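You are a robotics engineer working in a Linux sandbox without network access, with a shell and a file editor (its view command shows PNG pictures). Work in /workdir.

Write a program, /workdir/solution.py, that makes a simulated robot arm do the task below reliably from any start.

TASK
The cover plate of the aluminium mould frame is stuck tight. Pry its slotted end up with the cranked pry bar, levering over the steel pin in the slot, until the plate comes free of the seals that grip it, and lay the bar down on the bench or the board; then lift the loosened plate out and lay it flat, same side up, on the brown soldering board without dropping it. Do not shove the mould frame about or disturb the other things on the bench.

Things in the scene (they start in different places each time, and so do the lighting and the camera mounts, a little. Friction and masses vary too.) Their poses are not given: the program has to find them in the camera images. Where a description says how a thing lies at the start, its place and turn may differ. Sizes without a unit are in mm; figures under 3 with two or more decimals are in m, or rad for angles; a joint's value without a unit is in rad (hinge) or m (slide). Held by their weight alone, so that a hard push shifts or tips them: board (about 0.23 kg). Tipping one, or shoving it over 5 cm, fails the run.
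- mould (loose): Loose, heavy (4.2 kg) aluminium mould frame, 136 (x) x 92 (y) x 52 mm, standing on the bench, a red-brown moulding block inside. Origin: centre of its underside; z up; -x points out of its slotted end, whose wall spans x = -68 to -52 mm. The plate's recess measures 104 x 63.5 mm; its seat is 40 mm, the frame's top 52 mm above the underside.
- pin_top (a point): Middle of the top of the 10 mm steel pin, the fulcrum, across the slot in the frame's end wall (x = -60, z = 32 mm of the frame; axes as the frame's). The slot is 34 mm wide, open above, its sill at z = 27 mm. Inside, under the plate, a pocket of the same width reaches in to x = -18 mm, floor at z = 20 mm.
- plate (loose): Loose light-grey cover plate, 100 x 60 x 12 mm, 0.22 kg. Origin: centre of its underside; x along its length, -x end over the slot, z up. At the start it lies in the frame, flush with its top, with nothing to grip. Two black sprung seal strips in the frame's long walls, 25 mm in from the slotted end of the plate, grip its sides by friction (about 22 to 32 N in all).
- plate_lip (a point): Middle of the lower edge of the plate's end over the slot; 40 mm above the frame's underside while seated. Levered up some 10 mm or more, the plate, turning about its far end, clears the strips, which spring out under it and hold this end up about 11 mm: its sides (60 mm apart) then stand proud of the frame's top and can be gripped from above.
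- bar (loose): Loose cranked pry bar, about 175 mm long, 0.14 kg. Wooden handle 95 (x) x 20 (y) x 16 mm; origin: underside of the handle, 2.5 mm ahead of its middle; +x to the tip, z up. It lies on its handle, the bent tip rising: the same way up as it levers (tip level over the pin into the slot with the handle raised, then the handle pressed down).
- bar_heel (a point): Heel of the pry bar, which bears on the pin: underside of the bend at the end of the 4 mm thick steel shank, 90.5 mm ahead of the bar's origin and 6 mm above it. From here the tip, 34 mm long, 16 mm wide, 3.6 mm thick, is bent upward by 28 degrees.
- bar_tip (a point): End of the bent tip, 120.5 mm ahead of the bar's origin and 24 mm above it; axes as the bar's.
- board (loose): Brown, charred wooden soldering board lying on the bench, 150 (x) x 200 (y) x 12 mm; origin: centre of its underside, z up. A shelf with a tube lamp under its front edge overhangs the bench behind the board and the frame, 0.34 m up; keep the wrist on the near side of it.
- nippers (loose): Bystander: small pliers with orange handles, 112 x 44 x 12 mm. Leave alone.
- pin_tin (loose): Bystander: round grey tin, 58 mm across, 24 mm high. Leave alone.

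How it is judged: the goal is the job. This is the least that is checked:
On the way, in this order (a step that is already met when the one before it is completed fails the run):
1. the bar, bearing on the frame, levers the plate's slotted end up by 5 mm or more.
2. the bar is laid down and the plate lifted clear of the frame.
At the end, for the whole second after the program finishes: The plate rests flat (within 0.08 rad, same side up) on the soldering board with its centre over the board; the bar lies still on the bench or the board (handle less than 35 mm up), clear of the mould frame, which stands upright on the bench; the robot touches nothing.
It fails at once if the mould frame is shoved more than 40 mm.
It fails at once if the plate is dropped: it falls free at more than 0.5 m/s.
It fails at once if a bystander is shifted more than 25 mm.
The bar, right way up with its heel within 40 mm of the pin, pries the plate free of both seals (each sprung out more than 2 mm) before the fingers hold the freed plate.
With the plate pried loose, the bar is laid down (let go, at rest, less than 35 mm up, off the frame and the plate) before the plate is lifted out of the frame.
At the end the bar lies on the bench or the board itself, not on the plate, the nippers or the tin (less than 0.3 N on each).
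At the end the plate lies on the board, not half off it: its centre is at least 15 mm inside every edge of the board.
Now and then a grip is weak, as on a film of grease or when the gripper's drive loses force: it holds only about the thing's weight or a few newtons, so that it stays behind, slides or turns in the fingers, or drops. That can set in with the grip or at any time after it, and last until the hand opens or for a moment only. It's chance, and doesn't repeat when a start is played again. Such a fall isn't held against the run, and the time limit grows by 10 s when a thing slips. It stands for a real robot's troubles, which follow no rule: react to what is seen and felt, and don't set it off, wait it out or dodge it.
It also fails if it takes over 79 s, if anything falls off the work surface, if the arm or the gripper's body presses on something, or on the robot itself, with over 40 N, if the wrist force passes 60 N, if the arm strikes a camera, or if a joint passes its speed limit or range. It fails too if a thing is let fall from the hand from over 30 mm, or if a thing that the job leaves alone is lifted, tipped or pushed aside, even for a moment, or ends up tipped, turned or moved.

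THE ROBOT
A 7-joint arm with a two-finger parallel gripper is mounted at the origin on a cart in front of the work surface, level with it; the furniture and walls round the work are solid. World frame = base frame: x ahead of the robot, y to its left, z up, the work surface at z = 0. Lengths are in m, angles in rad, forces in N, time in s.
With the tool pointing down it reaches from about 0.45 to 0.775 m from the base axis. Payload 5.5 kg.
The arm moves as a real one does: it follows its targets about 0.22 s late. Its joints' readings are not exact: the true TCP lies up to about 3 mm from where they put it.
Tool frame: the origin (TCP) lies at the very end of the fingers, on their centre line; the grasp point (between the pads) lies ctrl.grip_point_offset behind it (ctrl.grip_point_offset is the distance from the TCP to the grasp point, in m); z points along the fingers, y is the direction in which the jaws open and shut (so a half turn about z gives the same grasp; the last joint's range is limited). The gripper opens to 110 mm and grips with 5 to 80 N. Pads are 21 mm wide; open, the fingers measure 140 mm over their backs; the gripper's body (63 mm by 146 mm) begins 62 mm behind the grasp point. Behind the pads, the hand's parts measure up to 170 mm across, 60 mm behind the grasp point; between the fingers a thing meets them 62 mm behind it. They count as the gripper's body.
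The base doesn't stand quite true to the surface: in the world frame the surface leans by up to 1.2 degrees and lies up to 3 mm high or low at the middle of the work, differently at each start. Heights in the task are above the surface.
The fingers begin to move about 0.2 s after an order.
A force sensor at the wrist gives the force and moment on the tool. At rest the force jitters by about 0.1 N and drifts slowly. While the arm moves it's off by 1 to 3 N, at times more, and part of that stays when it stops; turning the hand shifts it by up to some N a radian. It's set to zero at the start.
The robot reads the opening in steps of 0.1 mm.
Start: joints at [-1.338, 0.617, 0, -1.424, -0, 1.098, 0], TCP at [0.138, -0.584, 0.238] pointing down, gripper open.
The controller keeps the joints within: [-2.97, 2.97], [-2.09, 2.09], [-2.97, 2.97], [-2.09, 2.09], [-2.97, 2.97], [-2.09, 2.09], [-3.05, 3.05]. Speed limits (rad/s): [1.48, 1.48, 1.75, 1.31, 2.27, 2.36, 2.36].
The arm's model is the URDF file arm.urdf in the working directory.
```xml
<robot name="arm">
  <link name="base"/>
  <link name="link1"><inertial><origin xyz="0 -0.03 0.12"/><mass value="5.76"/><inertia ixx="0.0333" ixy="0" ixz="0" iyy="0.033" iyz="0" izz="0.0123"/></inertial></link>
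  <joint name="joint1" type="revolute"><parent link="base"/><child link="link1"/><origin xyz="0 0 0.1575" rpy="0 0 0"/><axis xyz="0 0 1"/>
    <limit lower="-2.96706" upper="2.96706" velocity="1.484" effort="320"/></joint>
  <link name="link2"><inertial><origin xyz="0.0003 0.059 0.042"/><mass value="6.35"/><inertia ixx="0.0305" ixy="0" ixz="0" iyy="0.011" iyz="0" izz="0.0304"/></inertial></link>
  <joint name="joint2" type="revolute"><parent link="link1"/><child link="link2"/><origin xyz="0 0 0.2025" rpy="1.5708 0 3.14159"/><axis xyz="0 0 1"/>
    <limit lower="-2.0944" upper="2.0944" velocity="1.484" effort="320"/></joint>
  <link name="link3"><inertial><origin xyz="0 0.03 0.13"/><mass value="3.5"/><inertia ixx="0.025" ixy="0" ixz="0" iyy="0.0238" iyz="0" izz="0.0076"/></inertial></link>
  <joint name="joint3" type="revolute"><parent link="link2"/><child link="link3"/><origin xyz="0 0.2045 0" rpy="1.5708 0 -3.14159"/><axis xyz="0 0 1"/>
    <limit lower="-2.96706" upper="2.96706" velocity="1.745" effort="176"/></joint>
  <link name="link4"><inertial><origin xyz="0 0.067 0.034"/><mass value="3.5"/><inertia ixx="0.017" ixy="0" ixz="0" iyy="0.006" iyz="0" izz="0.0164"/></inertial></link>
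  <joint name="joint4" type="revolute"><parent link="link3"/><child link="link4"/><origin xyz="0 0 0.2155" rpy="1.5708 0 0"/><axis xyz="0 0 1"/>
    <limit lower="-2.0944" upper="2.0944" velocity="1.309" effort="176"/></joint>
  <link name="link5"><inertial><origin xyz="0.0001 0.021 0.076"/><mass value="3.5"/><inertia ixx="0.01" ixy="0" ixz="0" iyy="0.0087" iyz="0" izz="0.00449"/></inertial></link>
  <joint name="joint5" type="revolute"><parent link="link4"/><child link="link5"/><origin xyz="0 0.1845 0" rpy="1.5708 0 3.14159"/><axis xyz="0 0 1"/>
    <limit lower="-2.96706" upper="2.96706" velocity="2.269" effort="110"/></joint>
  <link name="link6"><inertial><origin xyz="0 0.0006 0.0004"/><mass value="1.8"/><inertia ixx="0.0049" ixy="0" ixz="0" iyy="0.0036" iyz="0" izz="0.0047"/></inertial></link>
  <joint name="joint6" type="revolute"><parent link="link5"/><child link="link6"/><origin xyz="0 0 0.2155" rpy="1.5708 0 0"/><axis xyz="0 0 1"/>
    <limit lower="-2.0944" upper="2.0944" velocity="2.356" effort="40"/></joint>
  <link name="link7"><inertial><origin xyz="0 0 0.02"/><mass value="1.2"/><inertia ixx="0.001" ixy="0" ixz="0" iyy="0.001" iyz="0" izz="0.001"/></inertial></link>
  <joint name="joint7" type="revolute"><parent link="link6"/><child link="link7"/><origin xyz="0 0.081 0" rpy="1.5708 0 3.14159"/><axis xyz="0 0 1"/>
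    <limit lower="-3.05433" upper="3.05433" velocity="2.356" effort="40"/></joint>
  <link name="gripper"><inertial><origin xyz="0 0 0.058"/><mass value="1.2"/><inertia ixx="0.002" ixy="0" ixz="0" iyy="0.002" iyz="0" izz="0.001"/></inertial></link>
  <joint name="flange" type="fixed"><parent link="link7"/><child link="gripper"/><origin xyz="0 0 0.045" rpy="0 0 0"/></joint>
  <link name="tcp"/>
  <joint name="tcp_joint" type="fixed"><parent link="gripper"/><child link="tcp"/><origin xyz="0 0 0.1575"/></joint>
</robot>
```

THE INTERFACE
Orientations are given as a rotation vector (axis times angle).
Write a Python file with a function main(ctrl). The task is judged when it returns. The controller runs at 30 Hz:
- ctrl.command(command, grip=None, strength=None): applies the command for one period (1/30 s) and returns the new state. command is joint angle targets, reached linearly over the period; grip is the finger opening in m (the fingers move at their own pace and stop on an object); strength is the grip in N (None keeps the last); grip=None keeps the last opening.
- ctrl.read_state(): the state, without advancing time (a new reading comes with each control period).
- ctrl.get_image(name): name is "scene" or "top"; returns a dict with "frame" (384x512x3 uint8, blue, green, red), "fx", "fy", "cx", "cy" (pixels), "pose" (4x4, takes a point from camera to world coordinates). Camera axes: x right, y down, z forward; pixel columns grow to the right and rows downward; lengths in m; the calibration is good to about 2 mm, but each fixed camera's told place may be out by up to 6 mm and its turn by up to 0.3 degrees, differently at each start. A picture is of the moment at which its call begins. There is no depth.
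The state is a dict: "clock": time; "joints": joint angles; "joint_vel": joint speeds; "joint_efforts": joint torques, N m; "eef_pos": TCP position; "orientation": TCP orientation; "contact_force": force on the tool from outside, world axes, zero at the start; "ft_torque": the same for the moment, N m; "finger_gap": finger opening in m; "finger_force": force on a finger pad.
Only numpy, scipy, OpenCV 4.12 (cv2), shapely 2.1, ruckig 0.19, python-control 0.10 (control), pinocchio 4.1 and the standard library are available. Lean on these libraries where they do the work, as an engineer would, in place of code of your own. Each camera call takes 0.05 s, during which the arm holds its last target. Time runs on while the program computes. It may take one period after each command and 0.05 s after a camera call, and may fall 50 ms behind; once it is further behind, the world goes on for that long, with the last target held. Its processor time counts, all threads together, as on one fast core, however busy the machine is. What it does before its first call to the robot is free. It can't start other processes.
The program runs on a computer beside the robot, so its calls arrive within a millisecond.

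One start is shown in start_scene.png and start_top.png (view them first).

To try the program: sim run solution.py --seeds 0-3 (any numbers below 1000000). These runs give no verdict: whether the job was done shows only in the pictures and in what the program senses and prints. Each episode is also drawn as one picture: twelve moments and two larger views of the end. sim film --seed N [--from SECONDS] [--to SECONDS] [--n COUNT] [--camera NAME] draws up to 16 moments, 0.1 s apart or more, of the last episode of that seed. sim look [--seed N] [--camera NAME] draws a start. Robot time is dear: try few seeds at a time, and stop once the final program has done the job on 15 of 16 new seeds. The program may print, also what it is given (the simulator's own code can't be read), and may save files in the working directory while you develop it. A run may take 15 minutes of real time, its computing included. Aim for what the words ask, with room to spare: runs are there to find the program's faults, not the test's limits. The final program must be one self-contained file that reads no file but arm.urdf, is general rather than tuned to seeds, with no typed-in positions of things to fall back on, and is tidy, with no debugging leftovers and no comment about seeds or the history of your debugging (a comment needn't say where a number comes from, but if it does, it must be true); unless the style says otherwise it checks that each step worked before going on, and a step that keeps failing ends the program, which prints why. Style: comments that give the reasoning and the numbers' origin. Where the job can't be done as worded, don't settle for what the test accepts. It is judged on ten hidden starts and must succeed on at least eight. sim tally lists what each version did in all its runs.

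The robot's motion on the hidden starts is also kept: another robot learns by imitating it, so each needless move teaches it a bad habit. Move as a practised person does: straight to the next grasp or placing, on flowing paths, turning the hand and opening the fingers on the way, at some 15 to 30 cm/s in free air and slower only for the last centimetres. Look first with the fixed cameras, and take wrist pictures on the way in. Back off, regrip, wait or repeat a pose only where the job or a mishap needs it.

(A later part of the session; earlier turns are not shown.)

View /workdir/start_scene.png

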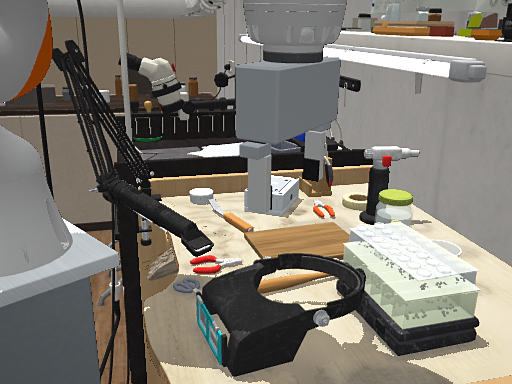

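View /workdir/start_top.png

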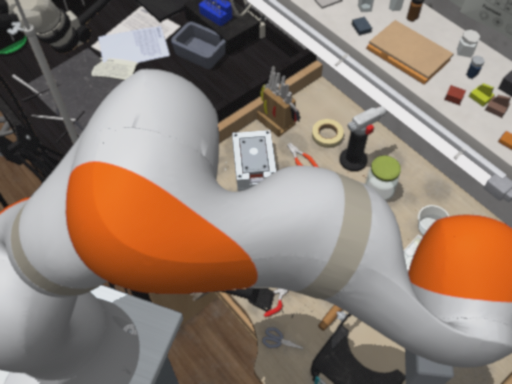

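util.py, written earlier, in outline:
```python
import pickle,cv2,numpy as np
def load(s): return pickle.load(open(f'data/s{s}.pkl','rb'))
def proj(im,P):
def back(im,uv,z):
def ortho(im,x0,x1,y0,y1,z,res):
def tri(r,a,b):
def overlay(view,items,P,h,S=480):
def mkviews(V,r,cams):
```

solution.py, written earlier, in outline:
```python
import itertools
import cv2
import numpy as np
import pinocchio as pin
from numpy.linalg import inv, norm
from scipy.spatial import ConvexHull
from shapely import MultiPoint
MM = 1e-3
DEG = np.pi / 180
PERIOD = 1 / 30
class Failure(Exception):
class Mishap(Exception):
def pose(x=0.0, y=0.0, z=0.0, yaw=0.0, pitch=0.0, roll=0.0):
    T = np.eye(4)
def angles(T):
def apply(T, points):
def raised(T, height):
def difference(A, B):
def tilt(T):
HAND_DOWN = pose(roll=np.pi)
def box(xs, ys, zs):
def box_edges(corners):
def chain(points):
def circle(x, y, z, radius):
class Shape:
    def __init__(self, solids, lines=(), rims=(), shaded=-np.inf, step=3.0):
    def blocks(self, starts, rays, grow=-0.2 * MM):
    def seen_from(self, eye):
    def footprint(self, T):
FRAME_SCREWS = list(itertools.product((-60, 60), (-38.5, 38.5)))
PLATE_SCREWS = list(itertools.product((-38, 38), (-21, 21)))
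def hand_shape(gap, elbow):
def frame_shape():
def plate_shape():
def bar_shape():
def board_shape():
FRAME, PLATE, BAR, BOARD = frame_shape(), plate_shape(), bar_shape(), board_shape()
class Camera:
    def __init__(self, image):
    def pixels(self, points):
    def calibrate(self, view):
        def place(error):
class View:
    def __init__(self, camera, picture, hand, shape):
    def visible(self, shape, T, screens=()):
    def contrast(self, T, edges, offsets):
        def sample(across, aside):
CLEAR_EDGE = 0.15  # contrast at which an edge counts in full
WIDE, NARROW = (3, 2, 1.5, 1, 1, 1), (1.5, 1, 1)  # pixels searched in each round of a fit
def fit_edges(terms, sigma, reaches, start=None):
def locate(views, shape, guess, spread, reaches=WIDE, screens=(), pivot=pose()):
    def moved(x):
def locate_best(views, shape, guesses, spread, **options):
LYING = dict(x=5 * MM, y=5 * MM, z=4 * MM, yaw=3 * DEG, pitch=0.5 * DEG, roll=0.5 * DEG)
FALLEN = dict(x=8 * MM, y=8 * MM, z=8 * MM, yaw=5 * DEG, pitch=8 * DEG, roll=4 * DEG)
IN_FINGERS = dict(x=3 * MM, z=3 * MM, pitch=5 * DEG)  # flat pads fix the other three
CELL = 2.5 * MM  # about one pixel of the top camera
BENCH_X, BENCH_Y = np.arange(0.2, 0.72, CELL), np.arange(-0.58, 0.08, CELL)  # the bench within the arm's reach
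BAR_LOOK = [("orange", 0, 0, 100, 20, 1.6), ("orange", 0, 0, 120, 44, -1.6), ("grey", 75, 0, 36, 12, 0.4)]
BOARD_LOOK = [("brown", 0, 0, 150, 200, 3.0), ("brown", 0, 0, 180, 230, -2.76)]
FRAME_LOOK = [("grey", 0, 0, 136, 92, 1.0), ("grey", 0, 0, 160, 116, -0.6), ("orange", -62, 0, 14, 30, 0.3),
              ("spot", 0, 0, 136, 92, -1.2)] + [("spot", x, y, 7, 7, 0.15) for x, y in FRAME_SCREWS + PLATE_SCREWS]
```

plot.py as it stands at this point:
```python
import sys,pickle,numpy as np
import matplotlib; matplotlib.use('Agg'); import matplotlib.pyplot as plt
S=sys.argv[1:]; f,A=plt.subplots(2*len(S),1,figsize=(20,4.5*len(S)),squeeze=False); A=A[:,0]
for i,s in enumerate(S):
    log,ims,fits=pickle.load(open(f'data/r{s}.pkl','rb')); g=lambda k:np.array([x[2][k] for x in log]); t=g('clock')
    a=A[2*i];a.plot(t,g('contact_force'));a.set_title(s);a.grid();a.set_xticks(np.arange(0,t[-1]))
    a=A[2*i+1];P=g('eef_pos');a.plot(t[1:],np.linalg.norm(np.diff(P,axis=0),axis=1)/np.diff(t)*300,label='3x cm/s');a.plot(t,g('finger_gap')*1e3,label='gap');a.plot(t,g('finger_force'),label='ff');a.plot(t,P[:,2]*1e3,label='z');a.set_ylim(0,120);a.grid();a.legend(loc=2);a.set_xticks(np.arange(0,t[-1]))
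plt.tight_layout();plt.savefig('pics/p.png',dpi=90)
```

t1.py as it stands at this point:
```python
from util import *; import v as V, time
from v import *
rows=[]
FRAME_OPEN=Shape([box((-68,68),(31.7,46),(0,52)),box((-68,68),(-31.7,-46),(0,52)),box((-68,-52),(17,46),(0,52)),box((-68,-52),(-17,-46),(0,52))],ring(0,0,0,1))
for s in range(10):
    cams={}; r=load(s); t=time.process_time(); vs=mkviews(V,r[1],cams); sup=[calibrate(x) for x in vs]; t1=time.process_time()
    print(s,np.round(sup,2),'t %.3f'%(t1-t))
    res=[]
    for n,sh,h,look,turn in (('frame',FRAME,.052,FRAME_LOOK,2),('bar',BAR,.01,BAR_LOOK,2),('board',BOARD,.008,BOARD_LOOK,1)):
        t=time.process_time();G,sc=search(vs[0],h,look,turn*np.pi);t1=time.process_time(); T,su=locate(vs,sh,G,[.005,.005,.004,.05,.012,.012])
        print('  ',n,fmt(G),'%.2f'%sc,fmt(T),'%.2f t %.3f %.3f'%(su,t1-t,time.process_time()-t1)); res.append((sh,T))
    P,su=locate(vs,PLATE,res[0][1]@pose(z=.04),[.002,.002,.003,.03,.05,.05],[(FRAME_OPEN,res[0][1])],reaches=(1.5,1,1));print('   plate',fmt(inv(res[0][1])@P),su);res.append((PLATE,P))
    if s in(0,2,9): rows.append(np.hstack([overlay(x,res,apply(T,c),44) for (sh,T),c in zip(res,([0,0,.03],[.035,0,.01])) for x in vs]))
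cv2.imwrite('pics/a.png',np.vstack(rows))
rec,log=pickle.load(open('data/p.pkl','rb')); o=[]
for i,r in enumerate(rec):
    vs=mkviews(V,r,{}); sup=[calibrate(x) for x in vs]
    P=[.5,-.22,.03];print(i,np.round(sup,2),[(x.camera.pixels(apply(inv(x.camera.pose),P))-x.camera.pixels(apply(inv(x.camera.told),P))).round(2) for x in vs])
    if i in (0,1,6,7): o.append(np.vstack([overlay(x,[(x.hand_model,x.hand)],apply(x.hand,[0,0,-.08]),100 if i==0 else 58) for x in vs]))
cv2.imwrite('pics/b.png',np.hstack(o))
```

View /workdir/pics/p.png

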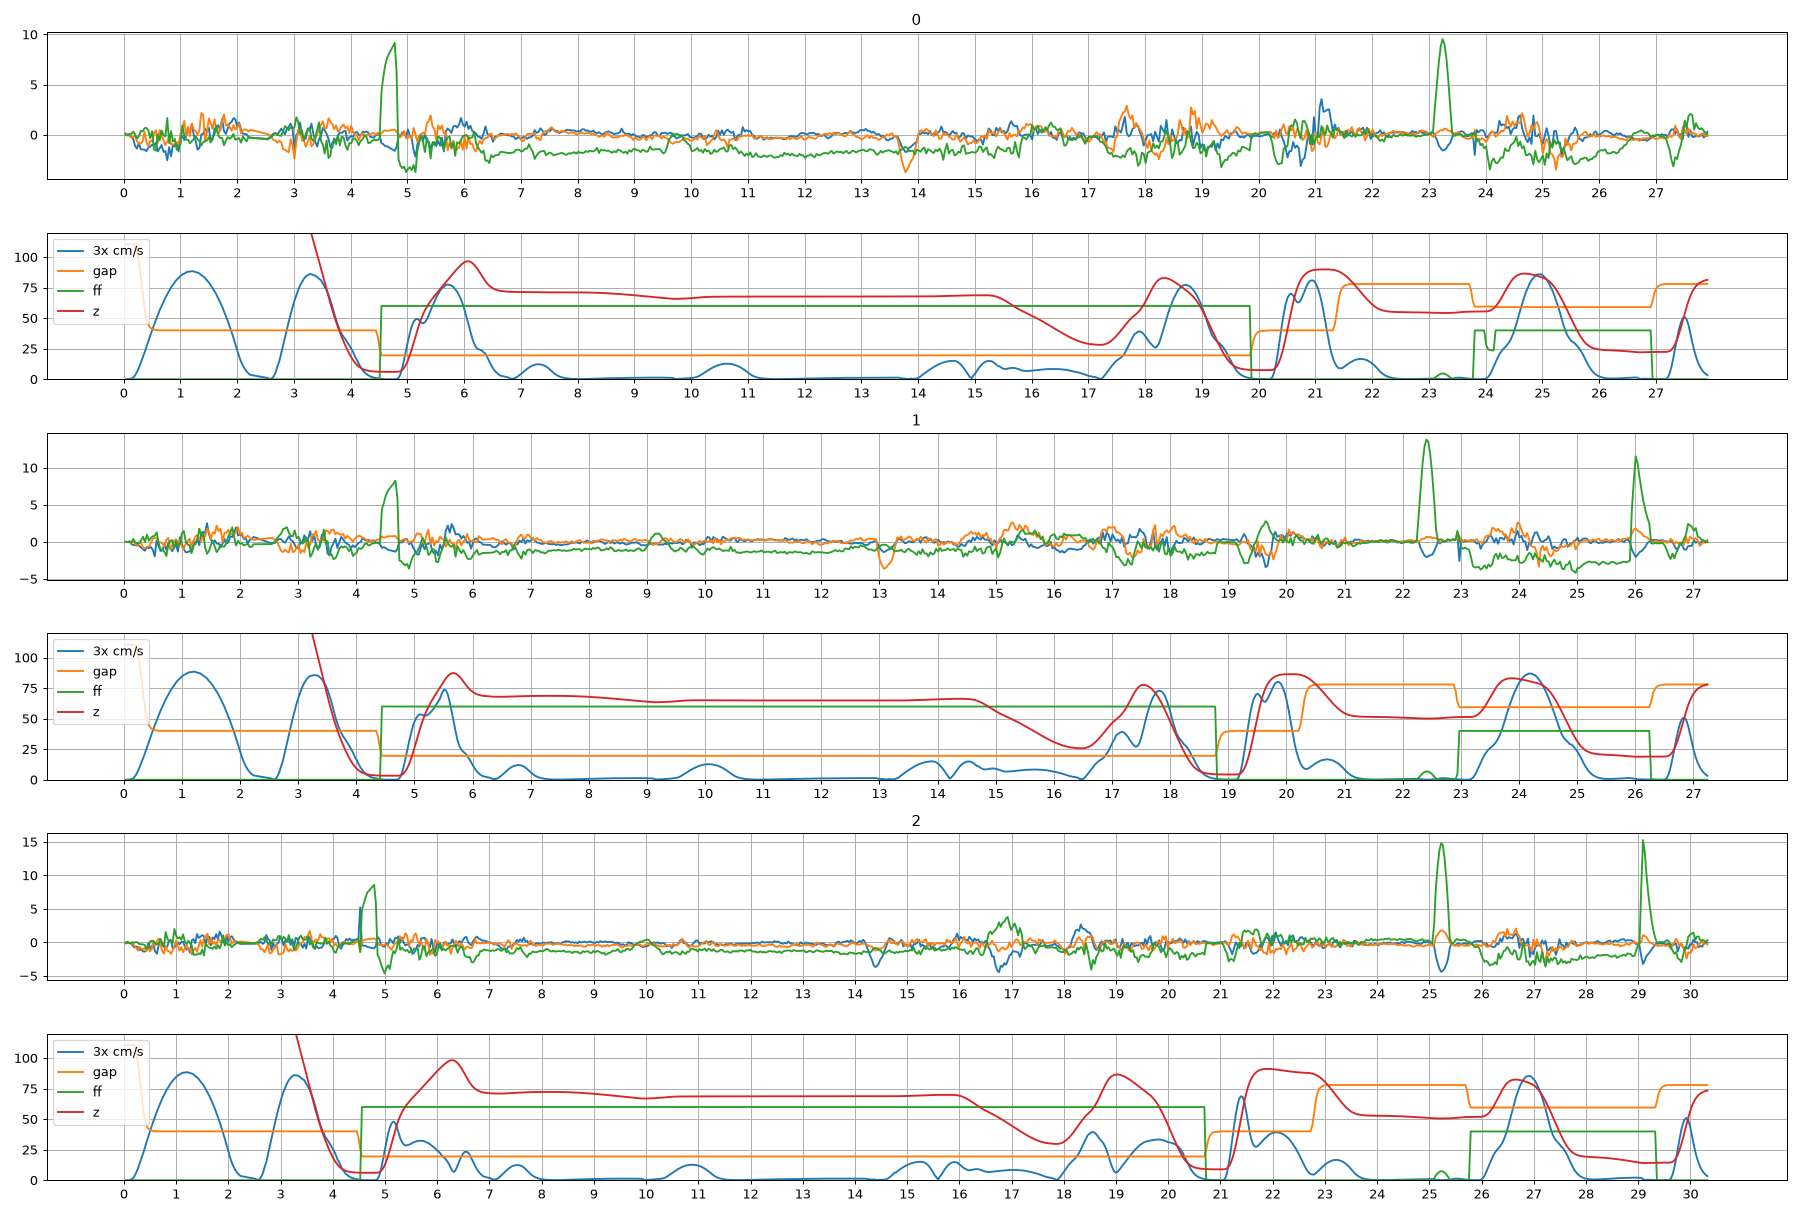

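```bash
cd /workdir; sim film --seed 2 --from 15 --to 19 --n 12 --camera scene; cat > t4.py <<'E'
from util import *
import matplotlib; matplotlib.use('Agg'); import matplotlib.pyplot as plt
f,A=plt.subplots(3,1,figsize=(18,11))
for s in range(3):
    log,ims,fits=pickle.load(open(f'data/r{s}.pkl','rb')); g=lambda k:np.array([x[2][k] for x in log]); t=g('clock')
    R=np.array([cv2.Rodrigues(o)[0] for o in g('orientation')]);Z=R[:,:,2];P=g('eef_pos');F=g('contact_force');M=g('ft_torque')
    fr=[x[2] for x in fits if x[1]=='frame'][1]; pin_=fr[:3,:3]@[-.06,0,.032]+fr[:3,3]; ax=fr[:3,1]
    G=np.cross(Z,[0,0,-1])
    m=(t>12.5)&(t<14.6); X=np.c_[np.cross(Z,F)@ax,np.ones(len(t))]; k=np.argmax(abs(X[:,0])*m); print('arm',((M@ax)[k]-np.median((M@ax)[m]))/(X[k,0]-np.median(X[m,0])))
    for L in (.1575,):
        Mp=(M-1.5*G+np.cross(P-L*Z-pin_,F))@ax; A[s].plot(t,Mp,label='about pin')
    A[s].plot(t,(M-1.5*G)@ax,label='sensor');A[s].grid();A[s].legend();A[s].set_xticks(range(30))
plt.tight_layout();plt.savefig('pics/p.png',dpi=90)
rec,log=pickle.load(open('data/p.pkl','rb'))
for r in rec:
    s=r['state'];z=cv2.Rodrigues(s['orientation'])[0][:,2];print(np.cross(z,[0,0,-1]).round(3),s['ft_torque'].round(3),s['contact_force'].round(2))
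E
python3 t4.py; ls -t pics | head -3
```

View /workdir/pics/p.png

View /workdir/pics/film_19_2.png

```text
picture: /workdir/pics/part_0_2.png
arm 0.21908244290086581
arm 0.2284443727433275
arm 0.25374293451006774
[0.002 0.    0.   ] [-0.002 -0.001 -0.003] [0. 0. 0.]
[ 0. -0.  0.] [ 0.011  0.011 -0.002] [-0.37  0.32 -0.49]
[-0. -0. -0.] [-0.005  0.004 -0.001] [-0.17  0.06 -0.35]
[-0.237  0.     0.   ] [-0.361  0.01  -0.001] [-0.36 -0.06 -0.28]
[-0.238  0.     0.   ] [-0.356  0.006  0.002] [-0.01  0.06  0.13]
[-0.  0.  0.] [-0.009 -0.015 -0.006] [ 0.17 -0.04 -0.07]
[ 0.2   -0.128  0.   ] [ 0.27  -0.198  0.   ] [ 0.09 -0.24 -0.05]
[ 0. -0.  0.] [-0.002  0.001  0.006] [ 0.08 -0.08  0.09]
[-0. -0. -0.] [ 1.141  1.492 -0.019] [-3.16  2.98 25.22]
p.png
part_0_2.png
film_19_2.png
```

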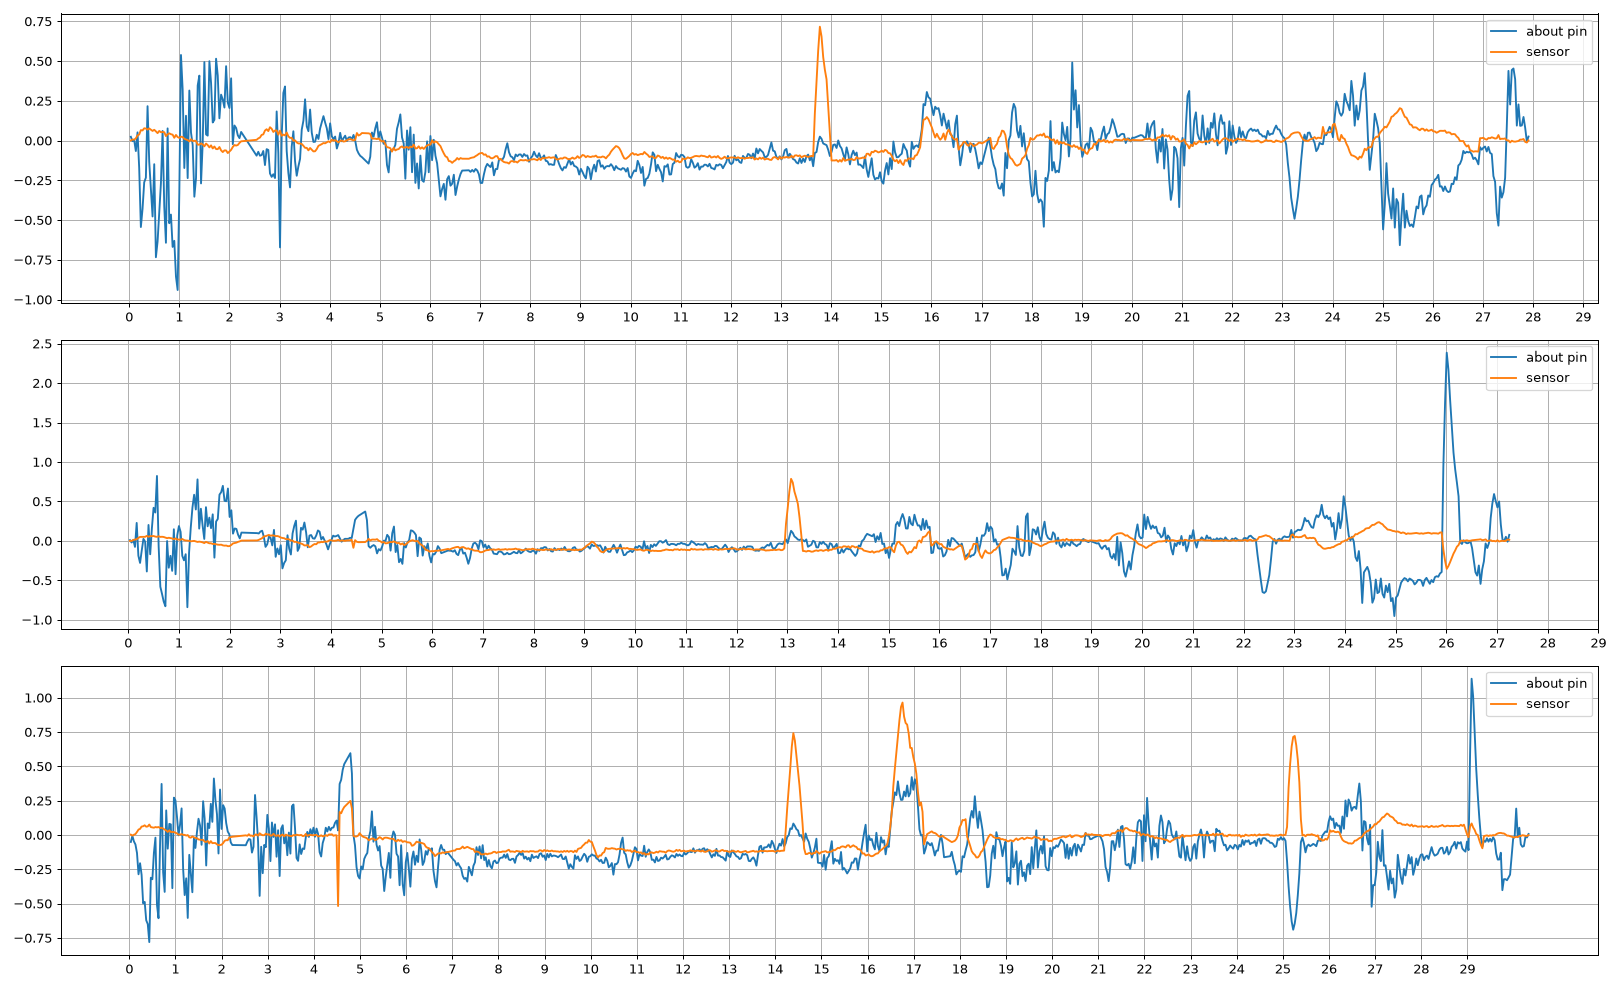

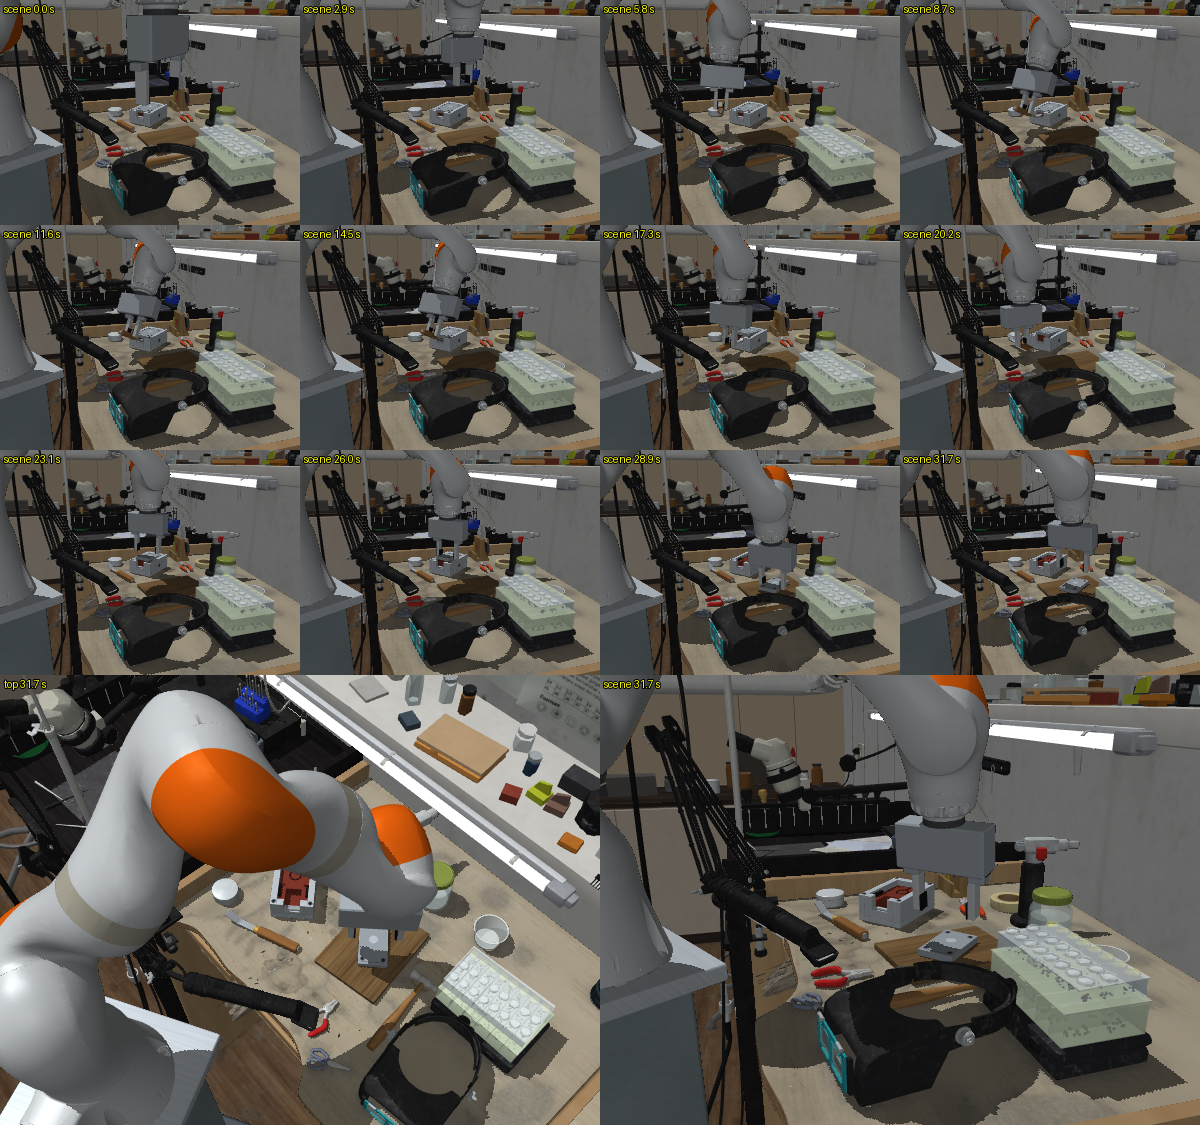

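```bash
cd /workdir; cat > u2.py <<'E'
import pickle,cv2,numpy as np, solution as S
from solution import *
np.set_printoptions(suppress=True,linewidth=200,precision=2)
def fmt(T): return '(%s | %s)' % (' '.join('%.1f' % v for v in T[:3, 3] / MM), ' '.join('%.1f' % v for v in angles(T) / DEG))
class Fake:
    def __init__(s,st): s.st=st
    def read_state(s): return s.st
def replay(seed,ncal=3):
    log,ims,fits=pickle.load(open(f'data/r{seed}.pkl','rb')); cams={}; vs=[]
    for k,(n,st,im) in enumerate(ims):
        arm=Arm(Fake(st)); cam=cams.setdefault(n,Camera(im))
        v=View(cam,im['frame'],arm.hand,hand_shape(arm.gap,(inv(arm.hand)@arm.forward(st['joints'],'link4'))[:3,3])); v.t=st['clock']; vs.append(v)
        if k<2*ncal: v.sup=cam.calibrate(v)
    return log,[vs[i:i+2] for i in range(0,len(vs),2)],fits
def overlay(view,items,P,h,Z=480):
    cam=view.camera; u,w=cam.pixels(apply(inv(cam.pose),P)); k=Z/(2*h)
    M=np.array([[k,0,Z/2-k*u],[0,k,Z/2-k*w]])
    o=cv2.warpAffine(view.picture,M,(Z,Z),flags=cv2.INTER_CUBIC)
    for (sh,T),c in zip(items,((0,255,0),(255,0,255),(255,255,0),(0,0,255))):
        p=view.visible(sh,T,items)[0]
        for a in cam.pixels(apply(inv(cam.pose)@T,p))*k+M[:,2]: cv2.circle(o,tuple(int(x) for x in np.rint(a*4)),4,c,-1,cv2.LINE_AA,2)
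    cv2.putText(o,'%.1f'%view.t,(3,15),0,.5,(0,255,255))
    return o
E
cat > t5.py <<'E'
from u2 import *
rows=[]
for s in range(3):
    log,L,fits=replay(s); fr=[f[2] for f in fits if f[1]=='frame'][1]; bars=[f for f in fits if f[1]=='bar']; pl=[f[2] for f in fits if f[1]=='plate'][0]
    held=inv(L[2][1].hand)@bars[3][2]; h0=inv(L[1][1].hand)@bars[2][3]; arm=Arm(Fake(log[0][2]))
    D=[]
    for q,g,st in log:
        if 8<st['clock']<10.3:
            H=arm.forward(st['joints']); D.append([apply(inv(fr)@H@h@HEEL@pose(pitch=-28*DEG),[.028,0,0])[2]*1e3 for h in(held,h0)]+[st['ft_torque']@fr[:3,1]])
    D=np.array(D);k=D[:,0].argmin();print(s,(D[k-16:k+1:2]*[1,1,100]).T, fmt(inv(h0)@held))
    for i,b in ((1,2),(2,3),(3,4)):
        for vv in (L[i],L[i][:1],L[i][1:]):
            T,su=locate(vv,BAR,L[i][1].hand@h0,IN_FINGERS,screens=[(FRAME,fr)],pivot=BAR_GRIP);print('  ',i,fmt(inv(L[i][1].hand@h0@BAR_GRIP)@T@BAR_GRIP),'%.2f'%su,end='')
        print()
    rows.append(np.hstack([overlay(v,[(BAR,bars[b][2]),(FRAME,fr)],apply(bars[b][2],[.05,0,.01]),50,400) for i,b in ((2,3),(3,4)) for v in L[i]]+[overlay(L[4][1],[(PLATE,pl),(FRAME,fr)],pl[:3,3],40,400)]))
cv2.imwrite('pics/a.png',np.vstack(rows))
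E
python3 t5.py
```

View /workdir/pics/a.png

```text
0 [[ 32.87  32.58  32.28  31.98  31.69  31.39  31.1   30.84  30.68]
 [ 32.53  32.24  31.94  31.64  31.35  31.05  30.76  30.5   30.34]
 [-81.98 -81.74 -81.28 -82.28 -81.82 -83.03 -80.7  -77.5  -75.3 ]] (0.9 0.0 -0.8 | 0.0 -0.8 -0.0)
   1 (0.4 -0.0 -0.1 | 0.0 -0.6 0.0) 0.97   1 (0.9 -0.0 -0.3 | 0.0 -0.5 0.0) 0.98   1 (-0.7 0.0 -0.2 | 0.0 -0.6 -0.0) 0.96
   2 (0.8 -0.0 -0.6 | 0.0 -0.8 0.0) 0.85   2 (-0.2 0.0 -0.6 | 0.0 -0.5 -0.0) 0.85   2 (2.1 0.0 -0.6 | 0.0 -0.7 -0.0) 0.84
   3 (1.9 0.0 0.2 | 0.0 -1.1 0.0) 0.81   3 (1.5 0.0 0.4 | 0.0 -0.4 0.0) 0.69   3 (1.6 0.0 0.1 | 0.0 -1.1 0.0) 0.92
1 [[ 32.87  32.58  32.29  31.99  31.69  31.4   31.11  30.85  30.69]
 [ 32.58  32.29  32.    31.7   31.4   31.11  30.82  30.56  30.4 ]
 [-84.05 -83.92 -84.37 -84.76 -84.78 -84.25 -81.24 -77.63 -73.99]] (1.3 0.0 -0.4 | 0.0 -0.6 0.0)
   1 (0.0 0.0 0.2 | 0.0 -0.3 -0.0) 0.80   1 (0.3 -0.0 0.3 | 0.0 -1.2 -0.0) 0.68   1 (-0.2 0.0 0.0 | 0.0 -0.2 0.0) 0.90
   2 (1.2 -0.0 -0.2 | 0.0 -0.6 0.0) 0.72   2 (-0.3 0.0 0.0 | 0.0 -1.0 0.0) 0.65   2 (1.9 0.0 -0.2 | 0.0 -0.6 -0.0) 0.79
   3 (2.0 0.0 0.6 | 0.0 -1.0 -0.0) 0.67   3 (1.4 0.0 2.5 | 0.0 -0.9 0.0) 0.63   3 (1.3 0.0 0.3 | 0.0 -0.7 -0.0) 0.81
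2 [[ 32.74  32.45  32.15  31.85  31.56  31.27  30.98  30.71  30.54]
 [ 32.34  32.05  31.75  31.46  31.16  30.87  30.59  30.31  30.15]
 [-84.93 -84.86 -85.   -85.85 -85.67 -83.02 -81.15 -78.88 -76.95]] (1.1 0.0 -2.0 | 0.0 -1.4 0.0)
   1 (1.5 0.0 -0.7 | 0.0 -1.4 -0.0) 0.82   1 (1.1 -0.0 -0.0 | 0.0 -0.5 0.0) 0.72   1 (1.3 -0.0 -0.5 | 0.0 -1.8 0.0) 0.82
   2 (0.9 0.0 -1.6 | 0.0 -1.4 0.0) 0.75   2 (1.0 0.0 0.6 | 0.0 6.4 -0.0) 0.74   2 (0.6 -0.0 -1.7 | 0.0 -1.3 0.0) 0.72
   3 (4.8 -0.0 -1.1 | 0.0 -2.0 0.0) 0.81   3 (3.6 -0.0 0.3 | 0.0 0.9 0.0) 0.85   3 (1.5 -0.0 -1.6 | 0.0 -1.2 0.0) 0.76
```

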